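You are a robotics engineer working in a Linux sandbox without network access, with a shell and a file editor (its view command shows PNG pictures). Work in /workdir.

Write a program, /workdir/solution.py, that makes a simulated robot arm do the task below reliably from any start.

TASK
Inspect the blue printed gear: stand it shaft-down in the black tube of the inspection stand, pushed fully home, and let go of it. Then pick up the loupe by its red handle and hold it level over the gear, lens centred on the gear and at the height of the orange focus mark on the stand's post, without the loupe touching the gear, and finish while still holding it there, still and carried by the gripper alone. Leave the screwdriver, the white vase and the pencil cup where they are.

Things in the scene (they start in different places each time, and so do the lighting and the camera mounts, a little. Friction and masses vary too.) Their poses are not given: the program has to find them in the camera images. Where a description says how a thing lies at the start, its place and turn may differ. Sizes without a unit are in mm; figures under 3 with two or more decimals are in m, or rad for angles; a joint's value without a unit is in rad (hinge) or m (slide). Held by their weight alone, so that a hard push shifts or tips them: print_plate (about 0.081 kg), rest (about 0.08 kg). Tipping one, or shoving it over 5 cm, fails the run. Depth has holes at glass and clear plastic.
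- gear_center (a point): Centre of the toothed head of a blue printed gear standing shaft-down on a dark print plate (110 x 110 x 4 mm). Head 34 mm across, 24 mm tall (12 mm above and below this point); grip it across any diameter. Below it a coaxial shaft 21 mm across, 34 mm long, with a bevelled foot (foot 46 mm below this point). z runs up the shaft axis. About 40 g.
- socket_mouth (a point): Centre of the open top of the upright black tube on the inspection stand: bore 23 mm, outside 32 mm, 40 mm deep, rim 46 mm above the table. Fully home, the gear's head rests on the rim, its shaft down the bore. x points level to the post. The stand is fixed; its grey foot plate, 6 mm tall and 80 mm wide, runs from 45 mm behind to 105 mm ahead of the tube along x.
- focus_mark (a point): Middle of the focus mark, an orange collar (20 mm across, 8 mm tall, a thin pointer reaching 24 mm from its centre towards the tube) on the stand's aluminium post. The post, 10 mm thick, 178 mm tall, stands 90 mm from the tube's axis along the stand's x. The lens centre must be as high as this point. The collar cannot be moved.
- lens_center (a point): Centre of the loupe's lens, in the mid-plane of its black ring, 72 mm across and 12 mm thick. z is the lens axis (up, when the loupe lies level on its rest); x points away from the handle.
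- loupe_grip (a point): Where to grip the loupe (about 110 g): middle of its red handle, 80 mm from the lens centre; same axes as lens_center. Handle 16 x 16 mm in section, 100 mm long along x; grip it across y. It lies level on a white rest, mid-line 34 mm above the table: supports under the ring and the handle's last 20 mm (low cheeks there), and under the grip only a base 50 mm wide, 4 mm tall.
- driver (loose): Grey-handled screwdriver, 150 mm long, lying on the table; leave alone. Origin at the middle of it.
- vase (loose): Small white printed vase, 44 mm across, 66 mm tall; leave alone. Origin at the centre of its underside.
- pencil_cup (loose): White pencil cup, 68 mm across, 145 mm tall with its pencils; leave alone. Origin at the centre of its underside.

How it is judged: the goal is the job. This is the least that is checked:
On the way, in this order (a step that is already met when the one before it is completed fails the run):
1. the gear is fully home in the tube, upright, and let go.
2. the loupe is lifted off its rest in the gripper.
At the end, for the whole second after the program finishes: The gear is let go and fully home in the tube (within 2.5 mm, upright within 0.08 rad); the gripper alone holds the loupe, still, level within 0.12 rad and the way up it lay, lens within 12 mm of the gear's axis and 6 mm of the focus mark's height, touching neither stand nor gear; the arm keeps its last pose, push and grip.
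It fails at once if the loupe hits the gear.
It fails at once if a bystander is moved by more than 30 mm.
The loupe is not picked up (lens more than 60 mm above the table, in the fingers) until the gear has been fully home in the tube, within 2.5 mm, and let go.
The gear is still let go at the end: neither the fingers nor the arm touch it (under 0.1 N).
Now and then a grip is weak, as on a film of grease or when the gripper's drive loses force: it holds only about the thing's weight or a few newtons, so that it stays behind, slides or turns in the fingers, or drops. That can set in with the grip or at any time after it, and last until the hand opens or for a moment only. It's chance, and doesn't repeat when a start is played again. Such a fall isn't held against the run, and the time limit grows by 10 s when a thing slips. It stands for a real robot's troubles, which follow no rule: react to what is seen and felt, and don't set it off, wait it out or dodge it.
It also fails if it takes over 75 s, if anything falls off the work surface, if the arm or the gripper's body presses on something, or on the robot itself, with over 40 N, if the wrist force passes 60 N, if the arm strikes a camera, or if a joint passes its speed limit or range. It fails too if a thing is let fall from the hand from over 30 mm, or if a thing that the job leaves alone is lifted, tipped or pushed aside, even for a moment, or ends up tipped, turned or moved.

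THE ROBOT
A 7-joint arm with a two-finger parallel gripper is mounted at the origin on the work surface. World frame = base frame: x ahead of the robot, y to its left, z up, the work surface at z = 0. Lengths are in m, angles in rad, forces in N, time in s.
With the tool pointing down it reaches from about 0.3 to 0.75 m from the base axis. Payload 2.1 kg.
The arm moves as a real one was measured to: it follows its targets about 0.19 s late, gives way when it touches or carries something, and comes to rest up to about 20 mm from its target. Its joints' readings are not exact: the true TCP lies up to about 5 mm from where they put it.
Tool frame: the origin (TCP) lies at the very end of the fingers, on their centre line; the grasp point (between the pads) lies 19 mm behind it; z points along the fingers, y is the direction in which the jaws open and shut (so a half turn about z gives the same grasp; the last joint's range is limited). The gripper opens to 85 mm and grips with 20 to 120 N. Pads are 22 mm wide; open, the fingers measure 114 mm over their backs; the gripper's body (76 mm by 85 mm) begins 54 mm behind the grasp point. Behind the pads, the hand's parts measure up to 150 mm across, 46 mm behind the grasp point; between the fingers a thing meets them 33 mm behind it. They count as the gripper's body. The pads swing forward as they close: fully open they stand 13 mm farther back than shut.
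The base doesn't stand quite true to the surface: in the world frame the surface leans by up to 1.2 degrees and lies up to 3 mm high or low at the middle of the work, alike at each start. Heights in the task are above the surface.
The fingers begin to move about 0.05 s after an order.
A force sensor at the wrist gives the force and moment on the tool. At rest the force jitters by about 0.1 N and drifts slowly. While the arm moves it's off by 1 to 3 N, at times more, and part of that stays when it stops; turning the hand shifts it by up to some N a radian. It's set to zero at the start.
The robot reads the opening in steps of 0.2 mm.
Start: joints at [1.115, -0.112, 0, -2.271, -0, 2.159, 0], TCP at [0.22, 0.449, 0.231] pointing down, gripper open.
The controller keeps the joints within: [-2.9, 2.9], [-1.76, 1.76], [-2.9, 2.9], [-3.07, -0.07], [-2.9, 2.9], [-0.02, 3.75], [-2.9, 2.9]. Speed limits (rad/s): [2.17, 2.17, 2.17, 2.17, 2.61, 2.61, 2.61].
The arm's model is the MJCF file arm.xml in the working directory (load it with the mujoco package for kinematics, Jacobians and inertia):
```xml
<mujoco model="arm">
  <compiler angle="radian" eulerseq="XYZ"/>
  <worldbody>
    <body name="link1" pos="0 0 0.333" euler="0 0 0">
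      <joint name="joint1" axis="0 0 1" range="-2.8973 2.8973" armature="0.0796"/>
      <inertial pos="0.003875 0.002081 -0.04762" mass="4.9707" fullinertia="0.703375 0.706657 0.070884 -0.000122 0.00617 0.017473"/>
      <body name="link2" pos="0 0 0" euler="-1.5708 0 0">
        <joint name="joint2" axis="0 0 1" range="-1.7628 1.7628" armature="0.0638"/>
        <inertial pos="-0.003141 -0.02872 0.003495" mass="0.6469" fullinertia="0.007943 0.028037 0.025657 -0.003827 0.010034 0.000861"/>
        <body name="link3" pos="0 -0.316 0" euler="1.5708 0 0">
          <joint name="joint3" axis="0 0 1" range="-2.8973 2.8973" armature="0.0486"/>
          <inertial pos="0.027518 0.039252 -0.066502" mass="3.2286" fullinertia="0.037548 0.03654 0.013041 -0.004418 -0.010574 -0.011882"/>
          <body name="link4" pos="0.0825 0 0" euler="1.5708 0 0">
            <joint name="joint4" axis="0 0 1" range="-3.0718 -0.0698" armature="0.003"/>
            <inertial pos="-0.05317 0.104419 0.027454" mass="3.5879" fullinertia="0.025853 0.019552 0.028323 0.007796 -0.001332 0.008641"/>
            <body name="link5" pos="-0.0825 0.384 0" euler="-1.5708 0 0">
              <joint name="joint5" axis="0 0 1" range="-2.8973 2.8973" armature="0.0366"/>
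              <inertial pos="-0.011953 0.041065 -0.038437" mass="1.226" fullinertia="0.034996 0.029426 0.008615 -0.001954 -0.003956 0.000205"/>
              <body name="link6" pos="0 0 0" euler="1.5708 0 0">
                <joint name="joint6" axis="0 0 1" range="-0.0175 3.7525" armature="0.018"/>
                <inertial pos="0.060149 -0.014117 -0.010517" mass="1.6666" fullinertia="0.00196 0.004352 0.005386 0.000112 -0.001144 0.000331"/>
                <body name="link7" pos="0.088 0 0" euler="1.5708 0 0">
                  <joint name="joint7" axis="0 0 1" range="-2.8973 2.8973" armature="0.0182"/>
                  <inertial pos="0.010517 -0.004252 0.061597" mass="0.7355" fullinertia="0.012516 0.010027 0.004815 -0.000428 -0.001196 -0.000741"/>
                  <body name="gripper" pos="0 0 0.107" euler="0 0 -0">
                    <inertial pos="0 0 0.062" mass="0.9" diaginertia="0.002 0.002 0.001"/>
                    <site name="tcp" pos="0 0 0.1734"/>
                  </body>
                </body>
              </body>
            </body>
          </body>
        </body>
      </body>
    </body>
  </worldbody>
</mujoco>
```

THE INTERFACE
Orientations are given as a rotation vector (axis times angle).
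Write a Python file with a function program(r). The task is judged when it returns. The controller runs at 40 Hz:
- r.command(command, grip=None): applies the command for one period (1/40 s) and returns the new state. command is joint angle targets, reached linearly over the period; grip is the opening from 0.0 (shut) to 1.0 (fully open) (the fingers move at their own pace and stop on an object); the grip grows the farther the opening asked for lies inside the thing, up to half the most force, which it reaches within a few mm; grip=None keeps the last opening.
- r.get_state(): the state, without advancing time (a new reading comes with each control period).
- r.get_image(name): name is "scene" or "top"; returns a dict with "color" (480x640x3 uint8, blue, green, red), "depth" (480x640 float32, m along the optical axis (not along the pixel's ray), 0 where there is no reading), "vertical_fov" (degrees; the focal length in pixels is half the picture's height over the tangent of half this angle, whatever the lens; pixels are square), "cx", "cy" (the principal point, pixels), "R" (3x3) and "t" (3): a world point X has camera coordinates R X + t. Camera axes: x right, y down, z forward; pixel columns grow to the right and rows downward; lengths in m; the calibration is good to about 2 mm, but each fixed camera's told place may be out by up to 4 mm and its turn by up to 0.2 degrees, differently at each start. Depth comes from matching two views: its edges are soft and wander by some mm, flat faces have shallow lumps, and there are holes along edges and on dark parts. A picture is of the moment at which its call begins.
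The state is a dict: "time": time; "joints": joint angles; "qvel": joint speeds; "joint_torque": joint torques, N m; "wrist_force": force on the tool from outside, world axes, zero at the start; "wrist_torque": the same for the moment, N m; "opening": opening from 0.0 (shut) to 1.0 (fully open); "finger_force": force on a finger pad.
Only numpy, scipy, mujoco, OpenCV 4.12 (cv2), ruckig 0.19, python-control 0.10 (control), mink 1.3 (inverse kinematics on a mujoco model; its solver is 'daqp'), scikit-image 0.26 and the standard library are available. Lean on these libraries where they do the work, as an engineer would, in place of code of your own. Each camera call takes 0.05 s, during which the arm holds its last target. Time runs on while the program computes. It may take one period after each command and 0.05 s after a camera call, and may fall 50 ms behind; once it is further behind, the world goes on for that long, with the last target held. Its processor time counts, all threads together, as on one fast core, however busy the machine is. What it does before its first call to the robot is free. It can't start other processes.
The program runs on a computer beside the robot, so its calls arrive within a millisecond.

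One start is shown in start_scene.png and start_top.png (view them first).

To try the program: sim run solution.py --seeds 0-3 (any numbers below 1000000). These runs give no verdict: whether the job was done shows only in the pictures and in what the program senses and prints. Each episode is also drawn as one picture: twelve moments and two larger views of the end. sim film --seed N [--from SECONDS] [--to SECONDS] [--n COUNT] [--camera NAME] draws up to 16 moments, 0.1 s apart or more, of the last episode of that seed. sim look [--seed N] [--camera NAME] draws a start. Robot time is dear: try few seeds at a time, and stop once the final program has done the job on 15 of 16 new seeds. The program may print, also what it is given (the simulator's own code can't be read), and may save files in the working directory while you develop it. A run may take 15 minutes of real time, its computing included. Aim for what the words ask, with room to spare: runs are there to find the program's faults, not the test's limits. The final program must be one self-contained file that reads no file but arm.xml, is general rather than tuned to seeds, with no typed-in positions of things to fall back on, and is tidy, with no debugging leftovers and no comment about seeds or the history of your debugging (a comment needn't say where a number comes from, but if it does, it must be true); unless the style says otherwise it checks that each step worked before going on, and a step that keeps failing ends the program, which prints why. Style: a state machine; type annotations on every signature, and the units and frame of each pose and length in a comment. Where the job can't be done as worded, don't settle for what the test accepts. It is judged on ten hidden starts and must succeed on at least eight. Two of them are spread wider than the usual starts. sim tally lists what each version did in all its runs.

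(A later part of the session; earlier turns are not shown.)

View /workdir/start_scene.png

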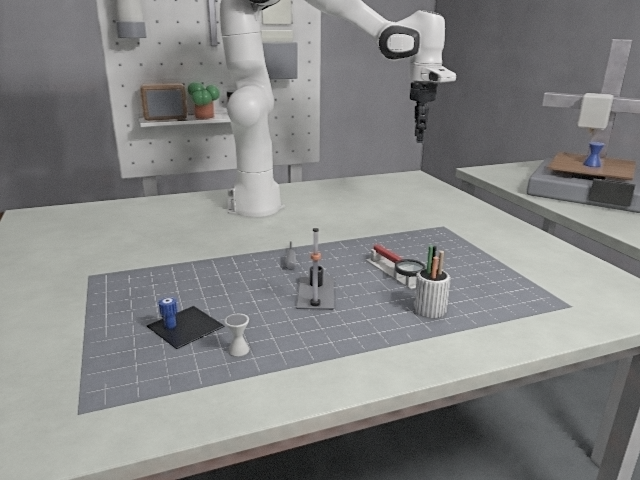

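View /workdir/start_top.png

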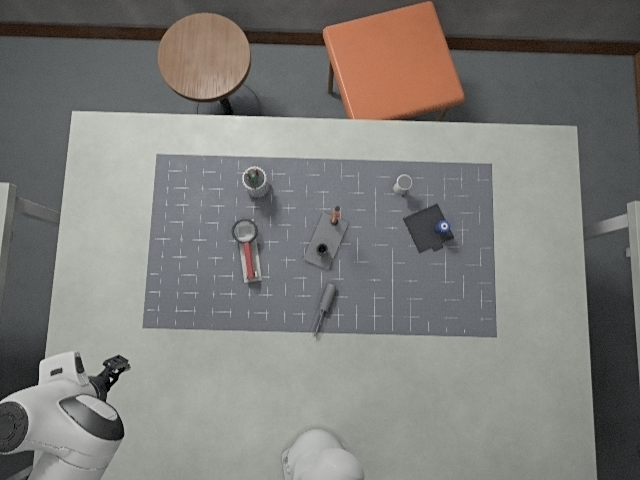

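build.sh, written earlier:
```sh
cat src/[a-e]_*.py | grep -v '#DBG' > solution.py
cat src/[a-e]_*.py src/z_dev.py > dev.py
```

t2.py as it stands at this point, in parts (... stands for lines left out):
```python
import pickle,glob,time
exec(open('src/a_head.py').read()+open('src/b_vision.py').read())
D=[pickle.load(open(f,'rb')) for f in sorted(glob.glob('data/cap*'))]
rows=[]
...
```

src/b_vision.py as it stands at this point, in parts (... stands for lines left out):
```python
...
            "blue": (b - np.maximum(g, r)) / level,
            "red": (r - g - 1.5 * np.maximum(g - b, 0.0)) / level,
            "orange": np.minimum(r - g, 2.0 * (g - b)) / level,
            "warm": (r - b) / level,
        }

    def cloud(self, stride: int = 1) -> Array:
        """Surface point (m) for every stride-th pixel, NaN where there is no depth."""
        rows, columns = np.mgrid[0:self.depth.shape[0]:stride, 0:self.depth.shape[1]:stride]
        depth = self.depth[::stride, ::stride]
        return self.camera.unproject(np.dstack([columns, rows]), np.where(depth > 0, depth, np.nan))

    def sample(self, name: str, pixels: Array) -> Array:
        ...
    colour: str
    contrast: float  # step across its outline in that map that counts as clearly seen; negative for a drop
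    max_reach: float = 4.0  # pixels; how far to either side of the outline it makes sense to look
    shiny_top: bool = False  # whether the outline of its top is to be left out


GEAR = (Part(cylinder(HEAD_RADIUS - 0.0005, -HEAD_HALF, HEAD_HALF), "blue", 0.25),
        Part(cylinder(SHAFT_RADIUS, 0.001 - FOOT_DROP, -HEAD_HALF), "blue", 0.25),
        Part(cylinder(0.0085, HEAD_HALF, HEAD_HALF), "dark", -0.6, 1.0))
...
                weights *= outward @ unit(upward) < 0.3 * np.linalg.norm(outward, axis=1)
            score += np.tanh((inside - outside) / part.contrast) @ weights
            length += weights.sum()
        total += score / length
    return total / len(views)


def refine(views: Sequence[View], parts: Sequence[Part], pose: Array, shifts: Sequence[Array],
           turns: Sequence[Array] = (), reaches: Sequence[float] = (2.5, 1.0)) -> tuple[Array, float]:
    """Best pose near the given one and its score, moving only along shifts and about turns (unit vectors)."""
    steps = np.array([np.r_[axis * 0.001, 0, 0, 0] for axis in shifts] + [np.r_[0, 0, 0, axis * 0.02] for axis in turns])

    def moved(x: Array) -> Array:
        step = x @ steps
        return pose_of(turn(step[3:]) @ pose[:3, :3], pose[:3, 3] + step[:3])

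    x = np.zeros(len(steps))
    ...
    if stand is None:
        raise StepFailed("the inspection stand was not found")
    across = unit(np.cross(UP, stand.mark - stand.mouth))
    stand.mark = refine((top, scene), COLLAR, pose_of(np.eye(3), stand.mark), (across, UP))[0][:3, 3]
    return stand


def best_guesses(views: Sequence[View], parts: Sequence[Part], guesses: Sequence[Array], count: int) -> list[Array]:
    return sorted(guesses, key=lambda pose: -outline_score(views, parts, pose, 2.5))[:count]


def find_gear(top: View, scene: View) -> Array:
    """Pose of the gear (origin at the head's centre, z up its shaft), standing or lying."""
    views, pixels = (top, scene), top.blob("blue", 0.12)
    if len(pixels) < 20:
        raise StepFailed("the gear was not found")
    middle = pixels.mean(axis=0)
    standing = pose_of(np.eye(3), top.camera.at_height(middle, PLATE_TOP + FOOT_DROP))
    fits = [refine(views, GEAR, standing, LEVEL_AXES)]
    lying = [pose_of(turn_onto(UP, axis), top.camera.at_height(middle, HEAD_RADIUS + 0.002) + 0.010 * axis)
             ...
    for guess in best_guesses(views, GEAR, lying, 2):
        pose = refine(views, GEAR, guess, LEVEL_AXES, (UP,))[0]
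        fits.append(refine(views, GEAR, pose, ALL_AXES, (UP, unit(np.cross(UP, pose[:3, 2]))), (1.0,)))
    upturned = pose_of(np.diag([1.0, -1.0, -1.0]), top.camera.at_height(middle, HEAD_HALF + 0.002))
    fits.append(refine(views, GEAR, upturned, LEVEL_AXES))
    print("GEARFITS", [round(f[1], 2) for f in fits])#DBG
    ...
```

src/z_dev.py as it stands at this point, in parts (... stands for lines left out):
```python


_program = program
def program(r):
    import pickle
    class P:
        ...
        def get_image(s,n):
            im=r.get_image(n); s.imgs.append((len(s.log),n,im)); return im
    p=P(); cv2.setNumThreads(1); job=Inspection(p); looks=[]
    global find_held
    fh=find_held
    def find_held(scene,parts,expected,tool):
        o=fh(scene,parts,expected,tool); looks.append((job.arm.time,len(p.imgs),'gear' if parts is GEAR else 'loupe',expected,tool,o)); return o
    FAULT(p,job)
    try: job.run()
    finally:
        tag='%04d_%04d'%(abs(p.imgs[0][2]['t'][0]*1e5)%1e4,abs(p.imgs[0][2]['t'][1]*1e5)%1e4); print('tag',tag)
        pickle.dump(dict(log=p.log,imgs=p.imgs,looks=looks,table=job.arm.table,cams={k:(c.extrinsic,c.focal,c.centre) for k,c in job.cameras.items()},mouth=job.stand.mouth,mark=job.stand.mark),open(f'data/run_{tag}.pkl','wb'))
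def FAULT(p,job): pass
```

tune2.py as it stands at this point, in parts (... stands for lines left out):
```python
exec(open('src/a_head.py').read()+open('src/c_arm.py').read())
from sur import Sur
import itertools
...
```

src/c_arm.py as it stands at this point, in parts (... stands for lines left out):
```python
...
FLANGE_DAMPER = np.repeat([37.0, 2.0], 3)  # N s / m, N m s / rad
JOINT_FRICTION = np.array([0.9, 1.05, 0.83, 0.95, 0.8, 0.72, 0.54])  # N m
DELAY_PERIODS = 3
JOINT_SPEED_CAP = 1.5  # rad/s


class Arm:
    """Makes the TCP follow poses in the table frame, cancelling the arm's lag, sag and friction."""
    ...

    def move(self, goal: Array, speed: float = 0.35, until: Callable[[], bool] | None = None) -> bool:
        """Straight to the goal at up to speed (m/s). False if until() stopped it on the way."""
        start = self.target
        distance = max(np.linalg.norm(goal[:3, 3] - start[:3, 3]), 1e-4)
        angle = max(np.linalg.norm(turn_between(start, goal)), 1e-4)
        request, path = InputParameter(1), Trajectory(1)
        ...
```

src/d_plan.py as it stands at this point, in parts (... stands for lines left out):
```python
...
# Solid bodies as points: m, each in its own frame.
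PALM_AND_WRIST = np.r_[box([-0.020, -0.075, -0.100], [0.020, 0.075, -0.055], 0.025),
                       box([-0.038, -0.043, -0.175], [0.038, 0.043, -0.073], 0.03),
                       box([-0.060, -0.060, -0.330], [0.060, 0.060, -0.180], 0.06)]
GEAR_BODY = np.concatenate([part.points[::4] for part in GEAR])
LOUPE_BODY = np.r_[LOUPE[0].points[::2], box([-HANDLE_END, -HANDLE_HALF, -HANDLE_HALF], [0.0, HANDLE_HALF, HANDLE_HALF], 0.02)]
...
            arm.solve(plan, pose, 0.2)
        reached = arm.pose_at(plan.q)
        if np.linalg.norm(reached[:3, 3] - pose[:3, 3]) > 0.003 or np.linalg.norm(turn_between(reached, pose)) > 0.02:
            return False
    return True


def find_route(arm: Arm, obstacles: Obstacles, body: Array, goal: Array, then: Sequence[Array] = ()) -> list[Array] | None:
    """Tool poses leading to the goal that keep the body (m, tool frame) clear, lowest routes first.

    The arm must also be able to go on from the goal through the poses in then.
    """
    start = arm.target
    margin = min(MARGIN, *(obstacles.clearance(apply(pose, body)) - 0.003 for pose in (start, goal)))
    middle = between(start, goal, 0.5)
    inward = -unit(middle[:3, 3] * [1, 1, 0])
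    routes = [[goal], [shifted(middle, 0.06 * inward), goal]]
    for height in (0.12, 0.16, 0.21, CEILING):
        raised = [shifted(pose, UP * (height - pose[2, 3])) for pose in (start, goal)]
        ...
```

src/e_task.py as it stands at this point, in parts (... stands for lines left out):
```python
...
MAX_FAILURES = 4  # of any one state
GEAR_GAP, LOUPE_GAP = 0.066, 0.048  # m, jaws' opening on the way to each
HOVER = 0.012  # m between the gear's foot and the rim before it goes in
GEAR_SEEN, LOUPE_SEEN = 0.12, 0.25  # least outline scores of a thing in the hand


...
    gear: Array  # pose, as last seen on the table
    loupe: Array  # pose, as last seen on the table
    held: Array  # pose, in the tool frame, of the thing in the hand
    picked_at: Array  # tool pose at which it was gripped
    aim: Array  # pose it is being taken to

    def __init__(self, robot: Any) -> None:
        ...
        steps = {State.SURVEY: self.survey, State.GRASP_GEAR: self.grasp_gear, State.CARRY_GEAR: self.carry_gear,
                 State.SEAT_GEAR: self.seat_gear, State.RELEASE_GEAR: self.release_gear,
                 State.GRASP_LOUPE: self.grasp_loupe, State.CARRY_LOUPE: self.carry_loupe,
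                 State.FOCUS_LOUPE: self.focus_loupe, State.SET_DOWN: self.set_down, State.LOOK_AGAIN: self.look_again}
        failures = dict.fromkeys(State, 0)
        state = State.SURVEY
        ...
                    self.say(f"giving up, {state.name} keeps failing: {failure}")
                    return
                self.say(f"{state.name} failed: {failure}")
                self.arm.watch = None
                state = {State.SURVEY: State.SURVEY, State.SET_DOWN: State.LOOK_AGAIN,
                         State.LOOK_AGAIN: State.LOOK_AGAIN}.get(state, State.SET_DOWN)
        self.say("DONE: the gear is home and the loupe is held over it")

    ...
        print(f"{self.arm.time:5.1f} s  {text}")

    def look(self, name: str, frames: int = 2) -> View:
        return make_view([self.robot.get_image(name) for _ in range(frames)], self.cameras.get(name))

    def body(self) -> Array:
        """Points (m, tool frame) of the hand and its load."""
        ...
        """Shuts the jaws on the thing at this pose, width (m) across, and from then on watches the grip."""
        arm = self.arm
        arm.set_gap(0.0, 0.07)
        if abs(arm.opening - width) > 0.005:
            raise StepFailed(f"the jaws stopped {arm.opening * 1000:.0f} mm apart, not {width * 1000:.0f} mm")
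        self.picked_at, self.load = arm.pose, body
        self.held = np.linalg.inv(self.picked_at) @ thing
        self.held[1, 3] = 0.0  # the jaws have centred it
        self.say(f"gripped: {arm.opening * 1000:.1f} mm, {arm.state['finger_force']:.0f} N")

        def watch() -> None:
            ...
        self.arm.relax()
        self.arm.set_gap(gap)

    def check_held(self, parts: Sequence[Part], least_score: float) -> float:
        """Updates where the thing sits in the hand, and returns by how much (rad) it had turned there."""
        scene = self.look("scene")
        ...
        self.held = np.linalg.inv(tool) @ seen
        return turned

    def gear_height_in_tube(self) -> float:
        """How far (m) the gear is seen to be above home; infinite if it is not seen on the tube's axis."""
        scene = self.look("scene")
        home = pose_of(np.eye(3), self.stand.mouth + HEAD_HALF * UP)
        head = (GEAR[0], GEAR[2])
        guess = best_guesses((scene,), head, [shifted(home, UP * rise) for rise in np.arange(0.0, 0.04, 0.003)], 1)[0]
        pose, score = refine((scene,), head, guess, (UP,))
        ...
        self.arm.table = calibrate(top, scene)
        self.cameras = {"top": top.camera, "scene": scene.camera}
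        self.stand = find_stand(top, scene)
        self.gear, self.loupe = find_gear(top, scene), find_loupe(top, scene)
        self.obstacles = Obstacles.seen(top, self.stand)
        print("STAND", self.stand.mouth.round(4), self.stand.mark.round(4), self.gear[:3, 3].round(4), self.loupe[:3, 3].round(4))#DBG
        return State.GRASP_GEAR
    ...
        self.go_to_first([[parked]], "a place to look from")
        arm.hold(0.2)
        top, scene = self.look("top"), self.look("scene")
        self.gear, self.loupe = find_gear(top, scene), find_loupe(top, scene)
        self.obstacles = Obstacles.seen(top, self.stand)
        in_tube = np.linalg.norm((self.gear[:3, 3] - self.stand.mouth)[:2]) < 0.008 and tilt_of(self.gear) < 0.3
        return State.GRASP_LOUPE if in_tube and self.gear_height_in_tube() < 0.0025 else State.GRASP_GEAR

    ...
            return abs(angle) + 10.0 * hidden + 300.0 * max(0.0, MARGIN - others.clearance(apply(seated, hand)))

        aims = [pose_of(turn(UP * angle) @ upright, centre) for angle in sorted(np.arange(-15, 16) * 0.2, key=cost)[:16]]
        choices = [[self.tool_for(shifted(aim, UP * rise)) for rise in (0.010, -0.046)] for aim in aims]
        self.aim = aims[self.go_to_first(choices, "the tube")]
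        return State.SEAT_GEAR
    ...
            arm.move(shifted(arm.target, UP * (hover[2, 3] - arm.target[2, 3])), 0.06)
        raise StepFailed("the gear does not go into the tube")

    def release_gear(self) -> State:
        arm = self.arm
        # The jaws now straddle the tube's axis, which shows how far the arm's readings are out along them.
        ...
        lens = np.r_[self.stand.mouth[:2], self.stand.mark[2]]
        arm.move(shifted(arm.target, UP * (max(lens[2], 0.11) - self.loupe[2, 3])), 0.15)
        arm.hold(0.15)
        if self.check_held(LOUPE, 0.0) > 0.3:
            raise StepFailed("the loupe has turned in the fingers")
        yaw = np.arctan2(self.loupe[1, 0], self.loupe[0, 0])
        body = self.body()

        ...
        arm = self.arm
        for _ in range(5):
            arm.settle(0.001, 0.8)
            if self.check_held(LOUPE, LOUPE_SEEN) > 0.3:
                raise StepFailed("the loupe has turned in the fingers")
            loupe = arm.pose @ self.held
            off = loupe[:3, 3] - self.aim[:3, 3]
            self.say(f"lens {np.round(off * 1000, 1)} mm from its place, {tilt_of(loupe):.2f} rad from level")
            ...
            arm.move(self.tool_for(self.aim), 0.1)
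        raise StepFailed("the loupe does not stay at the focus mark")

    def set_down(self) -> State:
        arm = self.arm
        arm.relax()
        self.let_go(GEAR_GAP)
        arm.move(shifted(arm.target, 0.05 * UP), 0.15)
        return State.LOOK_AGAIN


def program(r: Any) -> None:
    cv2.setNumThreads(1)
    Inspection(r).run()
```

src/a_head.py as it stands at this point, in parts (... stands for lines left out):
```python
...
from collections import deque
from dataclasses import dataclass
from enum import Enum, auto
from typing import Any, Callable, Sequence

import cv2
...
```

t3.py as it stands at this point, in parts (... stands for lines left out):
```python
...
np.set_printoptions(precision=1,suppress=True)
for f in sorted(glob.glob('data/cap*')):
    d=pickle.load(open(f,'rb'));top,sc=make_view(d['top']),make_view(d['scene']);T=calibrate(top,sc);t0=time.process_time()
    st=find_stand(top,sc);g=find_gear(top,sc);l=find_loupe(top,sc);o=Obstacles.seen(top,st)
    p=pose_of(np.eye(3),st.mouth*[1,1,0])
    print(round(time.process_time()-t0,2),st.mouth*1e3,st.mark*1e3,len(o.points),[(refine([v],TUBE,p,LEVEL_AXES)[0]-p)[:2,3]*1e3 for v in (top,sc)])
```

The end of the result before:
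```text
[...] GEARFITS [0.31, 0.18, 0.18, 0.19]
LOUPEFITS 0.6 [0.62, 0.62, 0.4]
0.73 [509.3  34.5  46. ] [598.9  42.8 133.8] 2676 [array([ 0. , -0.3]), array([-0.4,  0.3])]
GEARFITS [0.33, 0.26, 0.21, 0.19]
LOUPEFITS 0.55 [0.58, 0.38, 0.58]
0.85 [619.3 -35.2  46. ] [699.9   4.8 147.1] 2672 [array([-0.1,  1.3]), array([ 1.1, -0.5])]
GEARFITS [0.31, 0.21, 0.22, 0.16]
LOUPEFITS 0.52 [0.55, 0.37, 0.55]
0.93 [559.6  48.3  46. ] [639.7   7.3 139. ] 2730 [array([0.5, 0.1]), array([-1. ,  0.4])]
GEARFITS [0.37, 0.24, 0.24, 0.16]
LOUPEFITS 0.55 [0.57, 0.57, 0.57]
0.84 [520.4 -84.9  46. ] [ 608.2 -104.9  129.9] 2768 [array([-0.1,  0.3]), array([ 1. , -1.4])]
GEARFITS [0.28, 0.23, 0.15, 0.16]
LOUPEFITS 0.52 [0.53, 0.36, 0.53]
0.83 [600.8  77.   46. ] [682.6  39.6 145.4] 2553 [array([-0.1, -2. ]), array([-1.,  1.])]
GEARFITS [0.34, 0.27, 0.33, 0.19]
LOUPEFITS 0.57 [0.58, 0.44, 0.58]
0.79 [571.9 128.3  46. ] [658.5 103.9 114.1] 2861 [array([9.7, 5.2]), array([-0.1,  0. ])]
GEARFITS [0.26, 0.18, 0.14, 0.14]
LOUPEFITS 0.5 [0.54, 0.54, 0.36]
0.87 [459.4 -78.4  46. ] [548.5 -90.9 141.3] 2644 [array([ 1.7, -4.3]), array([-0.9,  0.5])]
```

```bash
cd /workdir; python3 - <<'E'
s=open('src/b_vision.py').read()
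a=s.index("    standing = pose_of(np.eye(3), top.camera.at_height(middle, PLATE");b=s.index("    upturned =")
s=s[:a]+'''    height = np.nanpercentile(top.cloud()[pixels[:, 1], pixels[:, 0], 2], 85)
    print("GEARH", height)#DBG
    fits = []
    if height > 0.043:
        standing = pose_of(np.eye(3), top.camera.at_height(middle, PLATE_TOP + FOOT_DROP))
        fits.append(refine(views, GEAR, standing, LEVEL_AXES))
    else:
        lying = [pose_of(turn_onto(UP, axis), top.camera.at_height(middle, HEAD_RADIUS + 0.002) + 0.010 * axis)
                 for axis in map(heading, np.arange(0.0, 2 * np.pi, np.pi / 8))]
        for guess in best_guesses(views, GEAR, lying, 3):
            pose = refine(views, GEAR, guess, LEVEL_AXES, (UP,))[0]
            fits.append(refine(views, GEAR, pose, ALL_AXES, (UP, unit(np.cross(UP, pose[:3, 2]))), (1.0,)))
'''+s[b:]
open('src/b_vision.py','w').write(s)
E
sh build.sh; OMP_NUM_THREADS=1 python3 t3.py | grep GEARH; sim run dev.py --seeds 0-1
```

```text
GEARH 0.05583697780572476
GEARH 0.05820628418064218
GEARH 0.05854875976270951
GEARH 0.059007060039482195
GEARH 0.05709817895837249
GEARH 0.056268283438895714
GEARH 0.05766861614509955
GEARH 0.055886482538963986
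seed 0: stopped at 11.31 s: the arm or the gripper's body pressed on something with over 40 N (gripper body/arm wrist3 on stand_c9) (11.31 s, 0.71 s of it while the program computed)
  peaks (forces smoothed over 0.04 s; joint_speed as a share of its limit): {'wrist_N': 39.23, 'joint_speed': 0.66}
  printed:
      0.0 s  SURVEY
    GEARH 0.059007060039482195
    GEARFITS [0.31, 0.16]
    LOUPEFITS 0.52 [0.55, 0.37, 0.55]
    STAND [0.5596 0.0483 0.046 ] [0.6397 0.0073 0.139 ] [0.4734 0.3081 0.05  ] [ 0.532  -0.1771  0.034 ]
      0.0 s  GRASP_GEAR
      4.7 s  gripped: 31.6 mm, 59 N
      4.7 s  CARRY_GEAR
      6.8 s  SEAT_GEAR
      7.5 s  seen [ 1.1 10.8 16.1] mm and 1.35 rad off, score 0.16
    tag 0672_7101
seed 1: ran (25.4 s, 0.82 s of it while the program computed)
  peaks (forces smoothed over 0.04 s; joint_speed as a share of its limit): {'wrist_N': 6.11, 'joint_speed': 0.4}
  printed:
      0.0 s  SURVEY
    GEARH 0.05854875976270951
    GEARFITS [0.33, 0.19]
    LOUPEFITS 0.55 [0.58, 0.38, 0.58]
    STAND [ 0.6193 -0.0352  0.046 ] [0.6999 0.0048 0.1471] [0.6356 0.2654 0.05  ] [ 0.6141 -0.2565  0.034 ]
      0.0 s  GRASP_GEAR
      5.0 s  gripped: 32.0 mm, 60 N
      5.0 s  CARRY_GEAR
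      7.2 s  SEAT_GEAR
      8.4 s  seen [-0.2  7.1 -0.2] mm and 0.10 rad off, score 0.27
     16.4 s  gear went 33.3 mm into the tube, [-2.8  1.2] mm from where it was aimed
     16.4 s  gear seen 2.3 mm above home, score 0.31
     16.4 s  RELEASE_GEAR
     16.4 s  arm error [ 0.1 -5.8 -0. ]
     17.6 s  gear seen -0.2 mm above home, score 0.31
     17.6 s  GRASP_LOUPE
     21.0 s  gripped: 14.9 mm, 59 N
     21.0 s  CARRY_LOUPE
     22.4 s  seen [-0.  -0.4 -0.5] mm and 0.06 rad off, score 0.61
     23.6 s  FOCUS_LOUPE
     24.0 s  seen [-0.1 -0.8  0.3] mm and 0.00 rad off, score 0.56
     24.0 s  lens [-0.1 -0.7 -0.4] mm from its place, 0.00 rad from level
     24.0 s  DONE: the gear is home and the loupe is held over it
    tag 2753_6944
seed 0 drawn, picture: /workdir/pics/film_11_0.png
seed 1 drawn, picture: /workdir/pics/film_11_1.png
2 run
```

```bash
cd /workdir; cat > show.py <<'E'
import sys,pickle
from dev import *
import matplotlib; matplotlib.use('Agg'); import matplotlib.pyplot as plt
def load(tag):
    d=pickle.load(open(f'data/run_{tag}.pkl','rb'));d['C']={k:Camera(*v) for k,v in d['cams'].items()};return d
def tile(v,P,poses,w=45,k=5):
    c=v.camera.project(apply(poses[0],np.vstack([q.points for q in P]))); c=(c.min(0)+c.max(0))/2
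    o=(c-w).astype(int); im=cv2.resize(v.colour[o[1]:o[1]+2*w,o[0]:o[0]+2*w],None,fx=k,fy=k,interpolation=cv2.INTER_CUBIC).clip(0,255).astype('u1')
    for p,col in zip(poses,((0,255,255),(0,255,0))):
        for q in P: cv2.polylines(im,[cv2.convexHull((((v.camera.project(apply(p,q.points))-o+.5)*k-.5)*16).astype('i4'))],True,col,1,cv2.LINE_AA,4)
    return im
if __name__=='__main__':
    T=[];f,ax=plt.subplots(4,len(sys.argv)-1,figsize=(18,12),squeeze=False)
    for j,tag in enumerate(sys.argv[1:]):
        d=load(tag)
        for t,n,kind,e,tool,(p,s) in d['looks']:
            v=make_view([i[2] for i in d['imgs'][n-2:n]],d['C']['scene']);im=tile(v,GEAR if kind=='gear' else LOUPE,[e,p],*((25,9) if kind=='gear' else (45,5)));cv2.putText(im,f'{tag} {t:.1f} {s:.2f}',(5,20),0,.6,(0,0,255));T.append(im)
        class R:
            def get_state(s):return d['log'][0][2]
        A=Arm(R());A.table=d['table'];S=[l[2] for l in d['log']];t=[s['time'] for s in S];P=np.array([A.pose_at(s['joints'])[:3,3] for s in S])
        ax[0,j].plot(t,(P-d['mouth']*[1,1,0])*1e3);ax[0,j].set_ylim(-20,160);ax[1,j].plot(t,[s['wrist_force'] for s in S]);ax[2,j].plot(t,[s['wrist_torque'] for s in S]);ax[3,j].plot(t,[[s['opening']*85,s['finger_force']] for s in S])
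        for a in ax[:,j]:a.grid()
    plt.tight_layout();plt.savefig('b.png')
    while len(T)%4:T.append(T[0]*0)
    cv2.imwrite('a.png',np.vstack([np.hstack(T[i:i+4]) for i in range(0,len(T),4)]))
E
python3 show.py 0672_7101 2753_6944
```

View /workdir/a.png

View /workdir/b.png

View /workdir/pics/film_11_1.png

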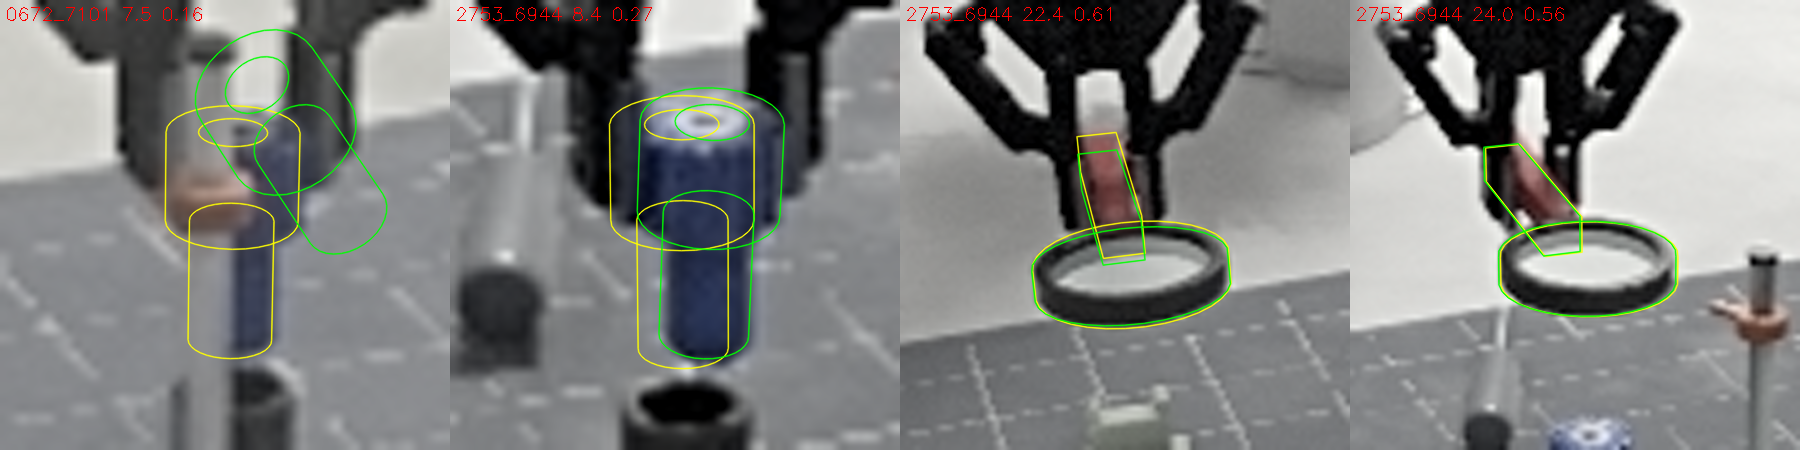

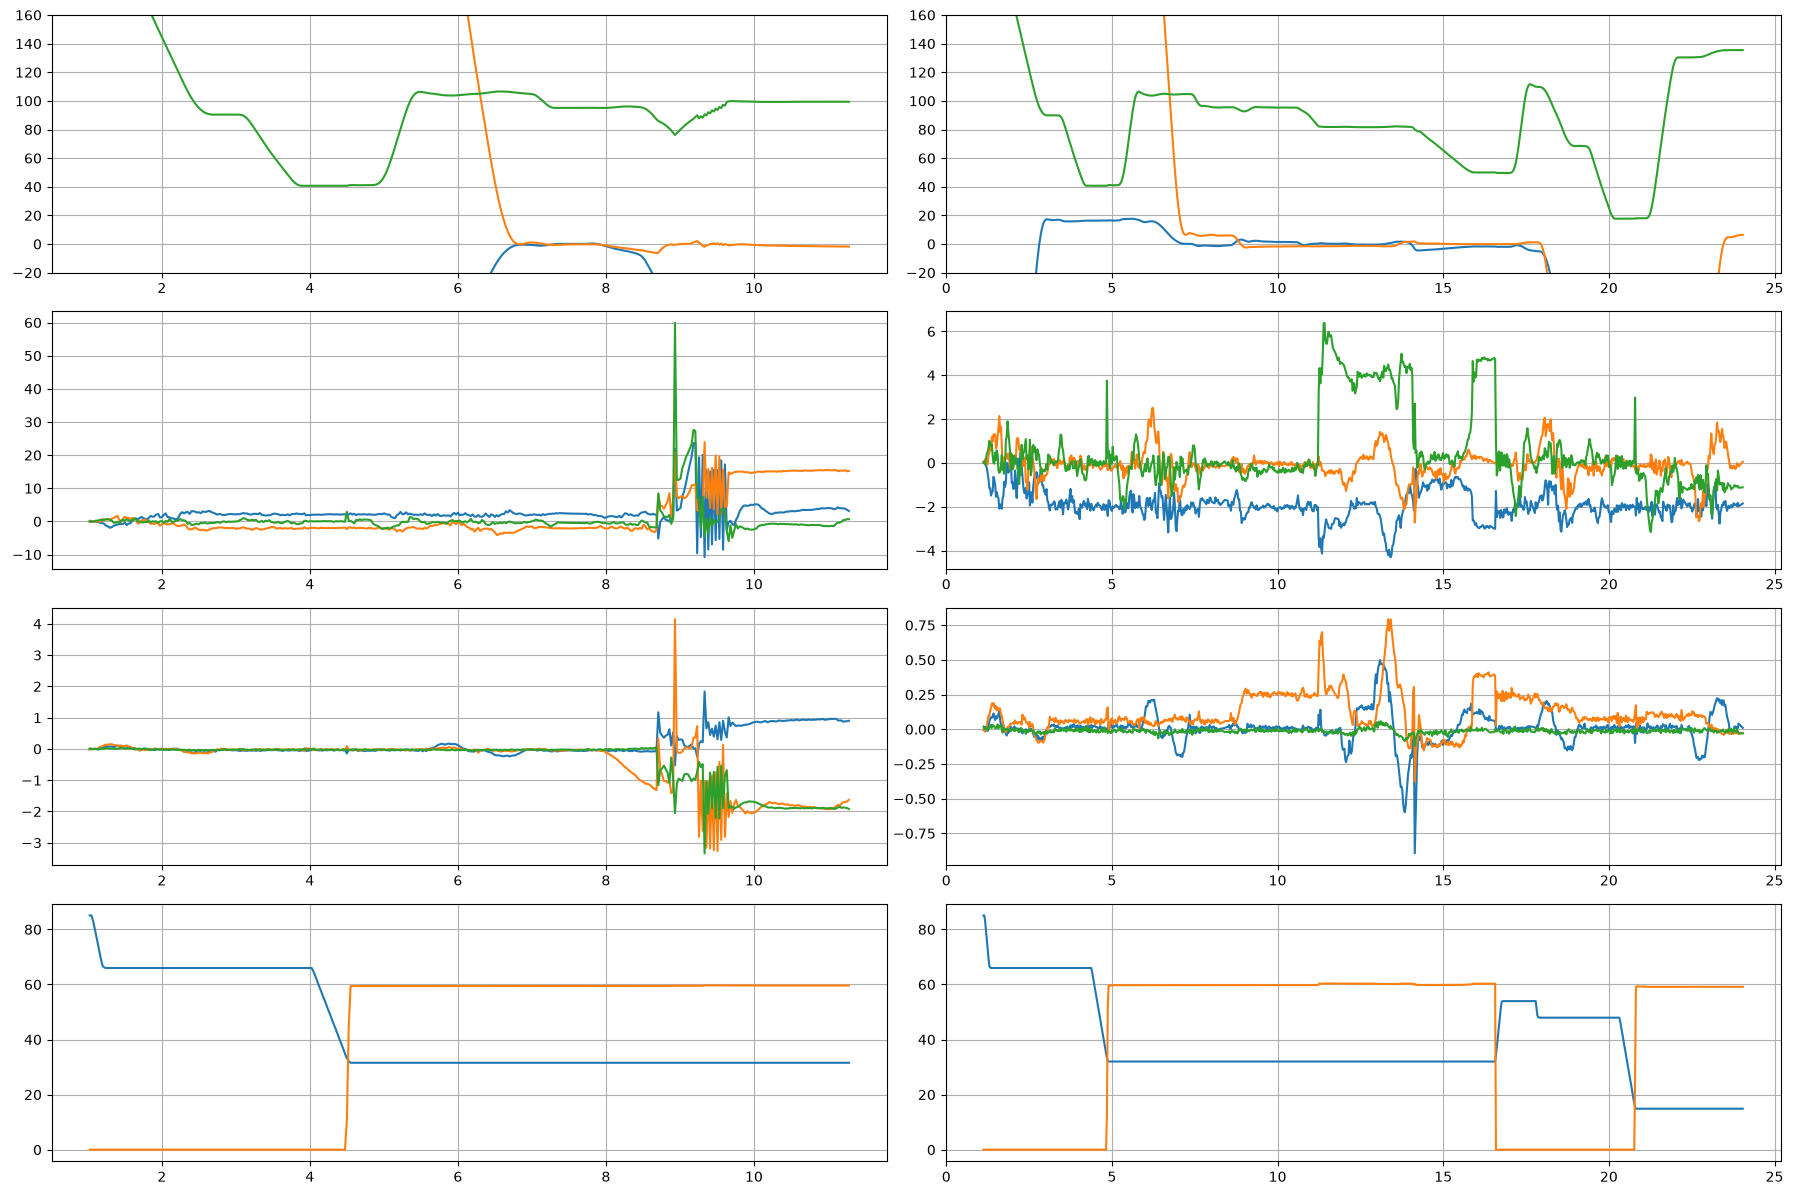

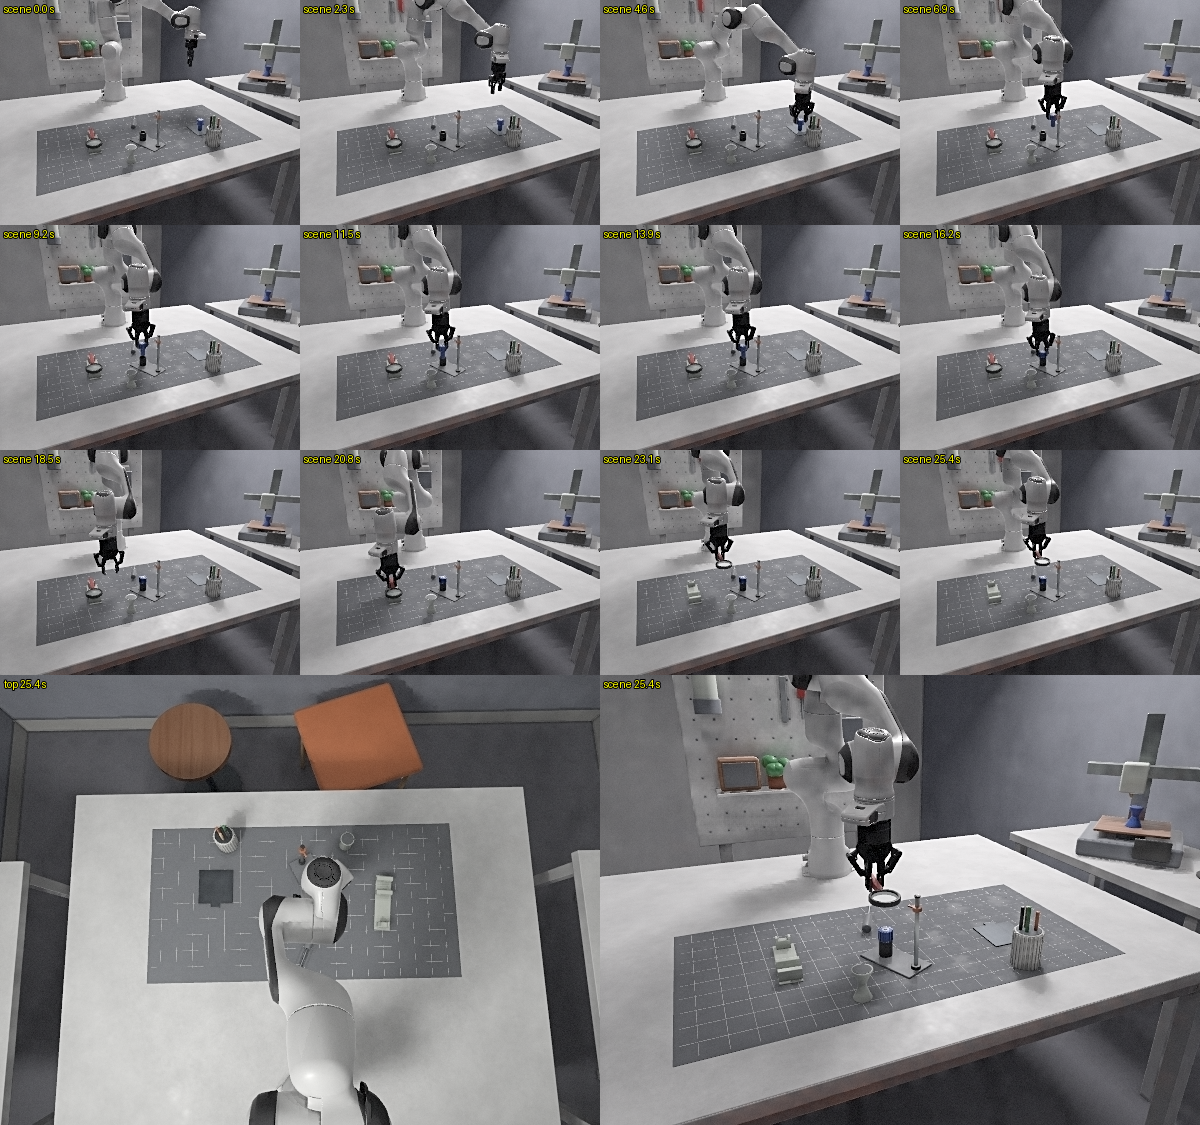

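```bash
cd /workdir; python3 - <<'E'
def sub(s,a,b):
    assert a in s,a
    return s.replace(a,b)
s=open('src/b_vision.py').read()
s=s.replace('shiny_top','open_top')
s=sub(s,"# whether the outline of its top is to be left out","# leaves out the outline of a top that is shiny or covered")
s=sub(s,'''            "warm": (r - b) / level,
        }
''','''            "warm": (r - b) / level,
        }
        self.clear = np.ones(grey.shape, np.uint8)  # 0 where something known stands in the way

    def block(self, points: Array) -> None:
        """Marks the picture of a convex body, given by its points (m), as hiding what is behind it."""
        cv2.fillConvexPoly(self.clear, cv2.convexHull(np.rint(self.camera.project(points)).astype(np.int32)), 0)
''')
s=sub(s,'''            if part.open_top:''','''            columns, rows = np.clip(np.rint(points).astype(int), 0, np.array(view.clear.shape[::-1]) - 1).T
            weights *= view.clear[rows, columns]
            if part.open_top:''')
s=sub(s,"total += score / length","total += score / max(length, 10.0)")
a=s.index("GEAR = (Part");b=s.index("TUBE = (")
s=s[:a]+'''HEAD = Part(cylinder(HEAD_RADIUS - 0.0005, -HEAD_HALF, HEAD_HALF), "blue", 0.25)
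HEAD_DOT = Part(cylinder(0.0085, HEAD_HALF, HEAD_HALF), "dark", -0.6, max_reach=1.0)  # the white disc on top
SHAFT = Part(cylinder(SHAFT_RADIUS, 0.001 - FOOT_DROP, -HEAD_HALF), "blue", 0.25, open_top=True)
GEAR = (HEAD, HEAD_DOT, SHAFT)
RAISED_GEAR = (*GEAR, Part(SHAFT.points, "dark", 0.8, open_top=True))  # off the dark plate, its shaft shows dark
'''+s[b:]
s=sub(s,'''           turns: Sequence[Array] = (), reaches: Sequence[float] = (2.5, 1.0)) -> tuple[Array, float]:
    """Best pose near the given one and its score, moving only along shifts and about turns (unit vectors)."""
''','''           turns: Sequence[Array] = (), reaches: Sequence[float] = (2.5, 1.0),
           pivot: Array | None = None) -> tuple[Array, float]:
    """Best pose near the given one and its score, moving only along shifts and about turns (unit vectors).

    The turns are about the pivot (m), or else about the thing's origin.
    """
''')
s=sub(s,"return pose_of(turn(step[3:]) @ pose[:3, :3], pose[:3, 3] + step[:3])","return shifted(pivoted(pose, pose[:3, 3] if pivot is None else pivot, step[3:]), step[:3])")
s=sub(s,'''of the focus mark

''','''of the focus mark

    def block_post(self, view: View) -> None:
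        view.block(cylinder(0.008, 0.0, POST_HEIGHT + 0.003) + self.mark * [1, 1, 0])
        view.block(cylinder(COLLAR_RADIUS + 0.003, -COLLAR_HALF - 0.002, COLLAR_HALF + 0.002) + self.mark)

''')
s=sub(s,'''(across, UP))[0][:3, 3]
''','''(across, UP))[0][:3, 3]
    stand.block_post(scene)
    tube = pose_of(np.eye(3), stand.mouth * [1, 1, 0])
    stand.mouth = refine((top, scene), TUBE, tube, LEVEL_AXES, reaches=(1.0,))[0][:3, 3] + RIM_HEIGHT * UP
''')
s=sub(s,'''def find_gear(top: View, scene: View) -> Array:
    """Pose of the gear (origin at the head's centre, z up its shaft), standing or lying."""''','''def find_gear(top: View, scene: View, floors: Sequence[float]) -> Array:
    """Pose of the gear (origin at the head's centre, z up its shaft), lying or standing at a floor's height (m)."""''')
s=sub(s,'''        standing = pose_of(np.eye(3), top.camera.at_height(middle, PLATE_TOP + FOOT_DROP))
        fits.append(refine(views, GEAR, standing, LEVEL_AXES))
''','''        for floor in floors:
            standing = pose_of(np.eye(3), top.camera.at_height(middle, floor + FOOT_DROP))
            fits.append(refine(views, GEAR, standing, LEVEL_AXES))
''')
s=s[:s.index('def find_held')]+'''def pad_axes(scene: View, tool: Array) -> tuple[Array, Array, Array]:
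    """The pads' place (m), the jaws' direction, and a level direction in which the camera can see a shift."""
    jaws = tool[:3, 1]
    across = unit(np.cross(UP, scene.camera.position - tool[:3, 3]))
    return tool[:3, 3] - 0.012 * tool[:3, 2], jaws, unit(jaws * [1, 1, 0]) if abs(jaws @ across) > 0.6 else across


def find_held_gear(scene: View, expected: Array, tool: Array) -> tuple[Array, float]:
    """Pose and score of the gear, which may have slid up or down between the pads or turned about them."""
    pads, jaws, sideways = pad_axes(scene, tool)
    shifts = [UP * slide + sideways * side for slide in np.arange(-0.016, 0.033, 0.008) for side in (-0.006, 0.0, 0.006)]
    guess = best_guesses((scene,), RAISED_GEAR, [shifted(expected, shift) for shift in shifts], 1)[0]
    straight = refine((scene,), RAISED_GEAR, guess, (sideways, UP))
    guesses = [shifted(pivoted(expected, pads, jaws * angle), shift) for angle in np.arange(-1.2, 1.3, 0.3) for shift in shifts]
    turned = max((refine((scene,), RAISED_GEAR, guess, (sideways, UP), (jaws,))
                  for guess in [straight[0], *best_guesses((scene,), RAISED_GEAR, guesses, 2)]), key=lambda fit: fit[1])
    print("HELD", round(straight[1], 3), round(turned[1], 3), turn_between(expected, turned[0]) @ jaws)#DBG
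    # A small turn hardly changes the outline, so a turn has to fit clearly better to be believed.
    return turned if turned[1] > straight[1] + 0.04 else straight


def find_held_loupe(scene: View, expected: Array, tool: Array) -> tuple[Array, float]:
    """Pose and score of the loupe, which its weight may have turned about the pads."""
    pads, jaws, sideways = pad_axes(scene, tool)
    dip = unit(np.cross(UP, expected[:3, 0])) @ jaws * jaws
    guesses = [shifted(pivoted(expected, pads, dip * angle), sideways * side)
               for angle in np.arange(-0.12, 1.5, 0.06) for side in (-0.004, 0.0, 0.004)]
    return max((refine((scene,), LOUPE, guess, (sideways,), (jaws,), pivot=pads)
                for guess in [expected, *best_guesses((scene,), LOUPE, guesses, 2)]), key=lambda fit: fit[1])


'''
open('src/b_vision.py','w').write(s)

s=open('src/c_arm.py').read()
s=sub(s,'''        start = self.target
        distance''','''        start, zero = self.target, self.force
        distance''')
s=sub(s,'''                return False
        return True
''','''                return False
            if np.linalg.norm(self.force - zero) > BUMP_FORCE:
                self.relax()
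                back = between(self.target, start, min(1.0, 0.01 / distance, 0.1 / angle))
                for _ in range(10):
                    self.step(back)
                raise StepFailed("the arm bumped into something")
        return True

    def brake(self) -> None:
        """Brings a move that was cut short to a gentle stop."""
        while np.abs(self.speed).max() > 0.03:
            self.step(self.pose_at(self.plan.q + 0.75 * self.speed * PERIOD))
''')
s=sub(s,"JOINT_SPEED_CAP = 1.5  # rad/s\n","JOINT_SPEED_CAP = 1.5  # rad/s\nBUMP_FORCE = 18.0  # N\n")
s=sub(s,"while np.abs(self.speed).max() > 0.03:","for _ in range(10):")
open('src/c_arm.py','w').write(s)

s=open('src/d_plan.py').read()
s=sub(s,"box([-0.060, -0.060, -0.330], [0.060, 0.060, -0.180], 0.06)]","cylinder(0.09, -0.240, -0.185)[::2], cylinder(0.06, -0.400, -0.320)[::2]]")
open('src/d_plan.py','w').write(s)

s=open('src/e_task.py').read()
s=sub(s,"GEAR_SEEN, LOUPE_SEEN = 0.12, 0.25  # least outline scores of a thing in the hand","""GEAR_SEEN, LOUPE_SEEN = 0.15, 0.3  # least outline scores at which a fit is believed
MAX_TURN = 0.25  # rad; a thing that has turned further in the fingers is set down and gripped again
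FIRM_GRIP = 20.0  # N on a pad""")
s=sub(s,"    picked_at: Array  # tool pose at which it was gripped\n","    gripped: Array  # the same, as it was at first\n")
s=sub(s,'''                self.arm.watch = None
''','''                self.arm.watch = None
                self.arm.brake()
''')
s=sub(s,'''        return make_view([self.robot.get_image(name) for _ in range(frames)], self.cameras.get(name))
''','''        view = make_view([self.robot.get_image(name) for _ in range(frames)], self.cameras.get(name))
        if name == "scene" and self.cameras:
            self.stand.block_post(view)
        return view
''')
s=sub(s,'''        self.picked_at, self.load = arm.pose, body
        self.held = np.linalg.inv(self.picked_at) @ thing
        self.held[1, 3] = 0.0  # the jaws have centred it
''','''        self.load, self.held = body, np.linalg.inv(arm.pose) @ thing
        self.held[1, 3] = 0.0  # the jaws have centred it
        self.gripped = self.held
''')
s=sub(s,'''fingers")

        arm.watch''','''fingers")
            if arm.state["finger_force"] < FIRM_GRIP:
                raise StepFailed("the grip has lost its force")

        arm.watch''')
s=sub(s,"abs(arm.opening - width) > 0.005","abs(arm.opening - width) > 0.006")
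a=s.index("    def check_held");b=s.index("    def gear_height_in_tube")
s=s[:a]+'''    def check_held(self, find: Callable[[View, Array, Array], tuple[Array, float]], least_score: float) -> bool:
        """Updates where the thing sits in the hand. False if the camera cannot make it out."""
        tool = self.arm.pose
        expected = tool @ self.held
        seen, score = find(self.look("scene"), expected, tool)
        if score < least_score:
            self.say("it cannot be made out in the hand")
            return False
        self.held = np.linalg.inv(tool) @ seen
        turned = np.linalg.norm(turn_between(self.gripped, self.held))
        self.say(f"seen {np.round((seen - expected)[:3, 3] * 1000, 1)} mm off, turned {turned:.2f} rad, score {score:.2f}")
        if turned > MAX_TURN:
            raise StepFailed("it has turned in the fingers")
        return True

'''+s[b:]
s=sub(s,"head = (GEAR[0], GEAR[2])","head = (HEAD, HEAD_DOT)")
s=sub(s,'''        self.gear, self.loupe = find_gear(top, scene), find_loupe(top, scene)
        self.obstacles = Obstacles.seen(top, self.stand)
        print''','''        self.gear, self.loupe = find_gear(top, scene, [PLATE_TOP]), find_loupe(top, scene)
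        self.obstacles = Obstacles.seen(top, self.stand)
        print''')
s=sub(s,'''        self.gear, self.loupe = find_gear(top, scene), find_loupe(top, scene)
''','''        self.gear = find_gear(top, scene, [0.0, PLATE_TOP, HOME_HEIGHT - FOOT_DROP])
        self.loupe = find_loupe(top, scene)
        print("AGAIN", self.gear.round(3), self.loupe.round(3))#DBG
''')
s=sub(s,"[:2]) < 0.008 and tilt_of","[:2]) < 0.012 and tilt_of")
a=s.index("        choices = [[self.tool_for(shifted(aim, UP * rise))");b=s.index("    def release_gear")
s=s[:a]+'''        choices = [[self.tool_for(shifted(aim, offset)) for offset in (self.stand_off(), 0.0 * UP, -FOOT_DROP * UP)]
                   for aim in aims]
        self.aim = aims[self.go_to_first(choices, "the tube")]
        return State.SEAT_GEAR

    def stand_off(self) -> Array:
        """Offset (m) from above the tube to where the scene camera sees the held gear clear of the post."""
        across = unit(np.cross(UP, self.cameras["scene"].position - self.stand.mouth))
        post = across @ (self.stand.mark - self.stand.mouth)
        return -across * np.sign(post) * max(0.0, 0.040 - abs(post)) + 0.008 * UP

    def seat_gear(self) -> State:
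        arm = self.arm
        for _ in range(2):
            arm.settle(0.001, 0.5)
            self.check_held(find_held_gear, GEAR_SEEN)
            hover = self.tool_for(self.aim)
            self.go_to_first([[hover]], "the tube")
            arm.settle()
            at_rim = hover[2, 3] - HOVER
            stopped = arm.feel_in(at_rim - 0.012, at_rim - (FOOT_DROP - HEAD_HALF) - 0.008, 10.0)
            arm.relax()
            self.say(f"the hand went {(at_rim - arm.pose[2, 3]) * 1000:.1f} mm down with the gear, "
                     f"{np.round((arm.pose - hover)[:2, 3] * 1000, 1)} mm from where it was aimed")
            if stopped and self.gear_height_in_tube() < 0.006:
                return State.RELEASE_GEAR
            arm.move(shifted(arm.target, UP * (hover[2, 3] + 0.008 - arm.target[2, 3])), 0.06)
            arm.move(shifted(hover, self.stand_off()), 0.15)
        raise StepFailed("the gear does not go into the tube")

'''+s[b:]
s=sub(s,'''        if self.check_held(LOUPE, 0.0) > 0.3:
            raise StepFailed("the loupe has turned in the fingers")
        yaw''','''        self.check_held(find_held_loupe, LOUPE_SEEN)
        yaw''')
s=sub(s,'''            if self.check_held(LOUPE, LOUPE_SEEN) > 0.3:
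                raise StepFailed("the loupe has turned in the fingers")
''','''            if not self.check_held(find_held_loupe, LOUPE_SEEN):
                continue
''')
a=s.index("    def set_down");b=s.index("def program")
s=s[:a]+'''    def set_down(self) -> State:
        """Empties the hand: what it still holds is stood or laid on the nearest free part of the table."""
        arm = self.arm
        if len(self.load) and arm.opening > 0.008:
            arm.move(shifted(arm.target, UP * max(0.0, 0.11 - arm.target[2, 3])), 0.15)
        if len(self.load) and arm.opening > 0.008:
            thing = arm.pose @ self.held
            level = turn_onto(thing[:3, 2], UP) @ thing[:3, :3]
            floor = -self.load[:, 2].min()
            spots = [np.r_[thing[:2, 3] + offset[:2], floor] for offset in box([-0.3, -0.3, 0.0], [0.3, 0.3, 0.0], 0.03)]
            tools = [self.tool_for(pose_of(level, spot)) for spot in spots if 0.38 < np.linalg.norm(spot) < 0.66]
            body = np.r_[self.body(), hand_body(GEAR_GAP)]
            tools.sort(key=lambda tool: np.linalg.norm(tool[:2, 3] - arm.target[:2, 3]))
            free = islice((tool for tool in tools if self.obstacles.clearance(apply(tool, body)) > 2 * MARGIN), 6)
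            self.go_to_first([[shifted(tool, 0.07 * UP), tool] for tool in free], "a free place")
            arm.touch_down(arm.target[2, 3], 0.04, 6.0)
        self.let_go(max(arm.gap, arm.opening + 0.02) if arm.opening > 0.008 else 0.02)
        arm.move(shifted(backed_off(arm.target, 0.03), UP * max(0.01, 0.08 - arm.target[2, 3])), 0.2)
        return State.LOOK_AGAIN


'''+s[b:]
s=sub(s,"State.SET_DOWN: State.LOOK_AGAIN,\n                         State.LOOK_AGAIN","State.LOOK_AGAIN")
open('src/e_task.py','w').write(s)
s=open('src/a_head.py').read()
s=sub(s,"from typing","from itertools import islice\nfrom typing")
open('src/a_head.py','w').write(s)
s=open('src/z_dev.py').read()
a=s.index("    global find_held");b=s.index("    FAULT(p")
s=s[:a]+'''    for kind in ('gear','loupe'):
        def wrap(scene,expected,tool,kind=kind,fh=globals()['find_held_'+kind]):
            o=fh(scene,expected,tool); looks.append((job.arm.time,len(p.imgs),kind,expected,tool,o)); return o
        globals()['find_held_'+kind]=wrap
'''+s[b:]
open('src/z_dev.py','w').write(s)
E
sh build.sh; sed -i 's/find_gear(top,sc)/find_gear(top,sc,[.004])/' t3.py; OMP_NUM_THREADS=1 python3 t3.py | grep -v LOUPEF; cat > t4.py <<'E'
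from show import *
import time
for tag in sys.argv[1:]:
    d=load(tag)
    for t,n,kind,e,tool,(p,s) in d['looks']:
        v=make_view([i[2] for i in d['imgs'][n-2:n]],d['C']['scene']);Stand(d['mouth'],d['mark']).block_post(v);t0=time.process_time()
        p,s=globals()['find_held_'+kind](v,e,tool);print(tag,kind,((p-e)[:3,3]*1e3).round(1),turn_between(e,p).round(2),round(s,2),round(time.process_time()-t0,2))
E
OMP_NUM_THREADS=1 python3 t4.py 0672_7101 2753_6944
```

```text
GEARH 0.05583697780572476
GEARFITS [0.41, 0.19]
0.73 [623.6 -46.8  46. ] [706.4 -81.3 121.2] 2788 [array([-0.1,  0.8]), array([-0.7,  0.2])]
GEARH 0.05820628418064218
GEARFITS [0.36, 0.23]
0.67 [509.3  34.5  46. ] [598.9  42.8 133.8] 2676 [array([ 0. , -0.3]), array([-0.4,  0.3])]
GEARH 0.05854875976270951
GEARFITS [0.39, 0.23]
0.73 [619.3 -35.2  46. ] [699.9   4.8 147.1] 2672 [array([-0.1,  1.3]), array([ 1.1, -0.5])]
GEARH 0.059007060039482195
GEARFITS [0.36, 0.21]
0.74 [559.5  47.9  46. ] [639.7   7.3 139. ] 2722 [array([0.6, 0.6]), array([-0.8,  0.4])]
GEARH 0.05709817895837249
GEARFITS [0.42, 0.17]
0.77 [521.1 -84.7  46. ] [ 608.2 -104.9  129.9] 2776 [array([-0.7,  0. ]), array([ 2.6, -0.7])]
GEARH 0.056268283438895714
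GEARFITS [0.33, 0.2]
0.73 [601.1  76.8  46. ] [682.6  39.6 145.4] 2553 [array([-0.5, -1.7]), array([ 1.1, -0.6])]
GEARH 0.05766861614509955
GEARFITS [0.4, 0.23]
0.7 [571.9 128.6  46. ] [658.5 103.9 114.1] 2861 [array([-0. , -0.3]), array([0.1, 0.1])]
GEARH 0.055886482538963986
GEARFITS [0.3, 0.15]
0.72 [459.1 -78.9  46. ] [548.5 -90.9 141.3] 2654 [array([ 1.9, -3.8]), array([-0.8,  0.5])]
HELD 0.259 0.29 -0.05306989796765612
0672_7101 gear [0.  0.7 1.3] [0. 0. 0.] 0.26 0.25
HELD 0.376 0.382 -0.03568528872865246
2753_6944 gear [-0.2  6.1 -0.4] [0. 0. 0.] 0.38 0.24
2753_6944 loupe [-0.  -0.4  0. ] [-0. -0. -0.] 0.52 0.05
2753_6944 loupe [-0.1 -0.8  0.3] [-0. -0.  0.] 0.56 0.06
```

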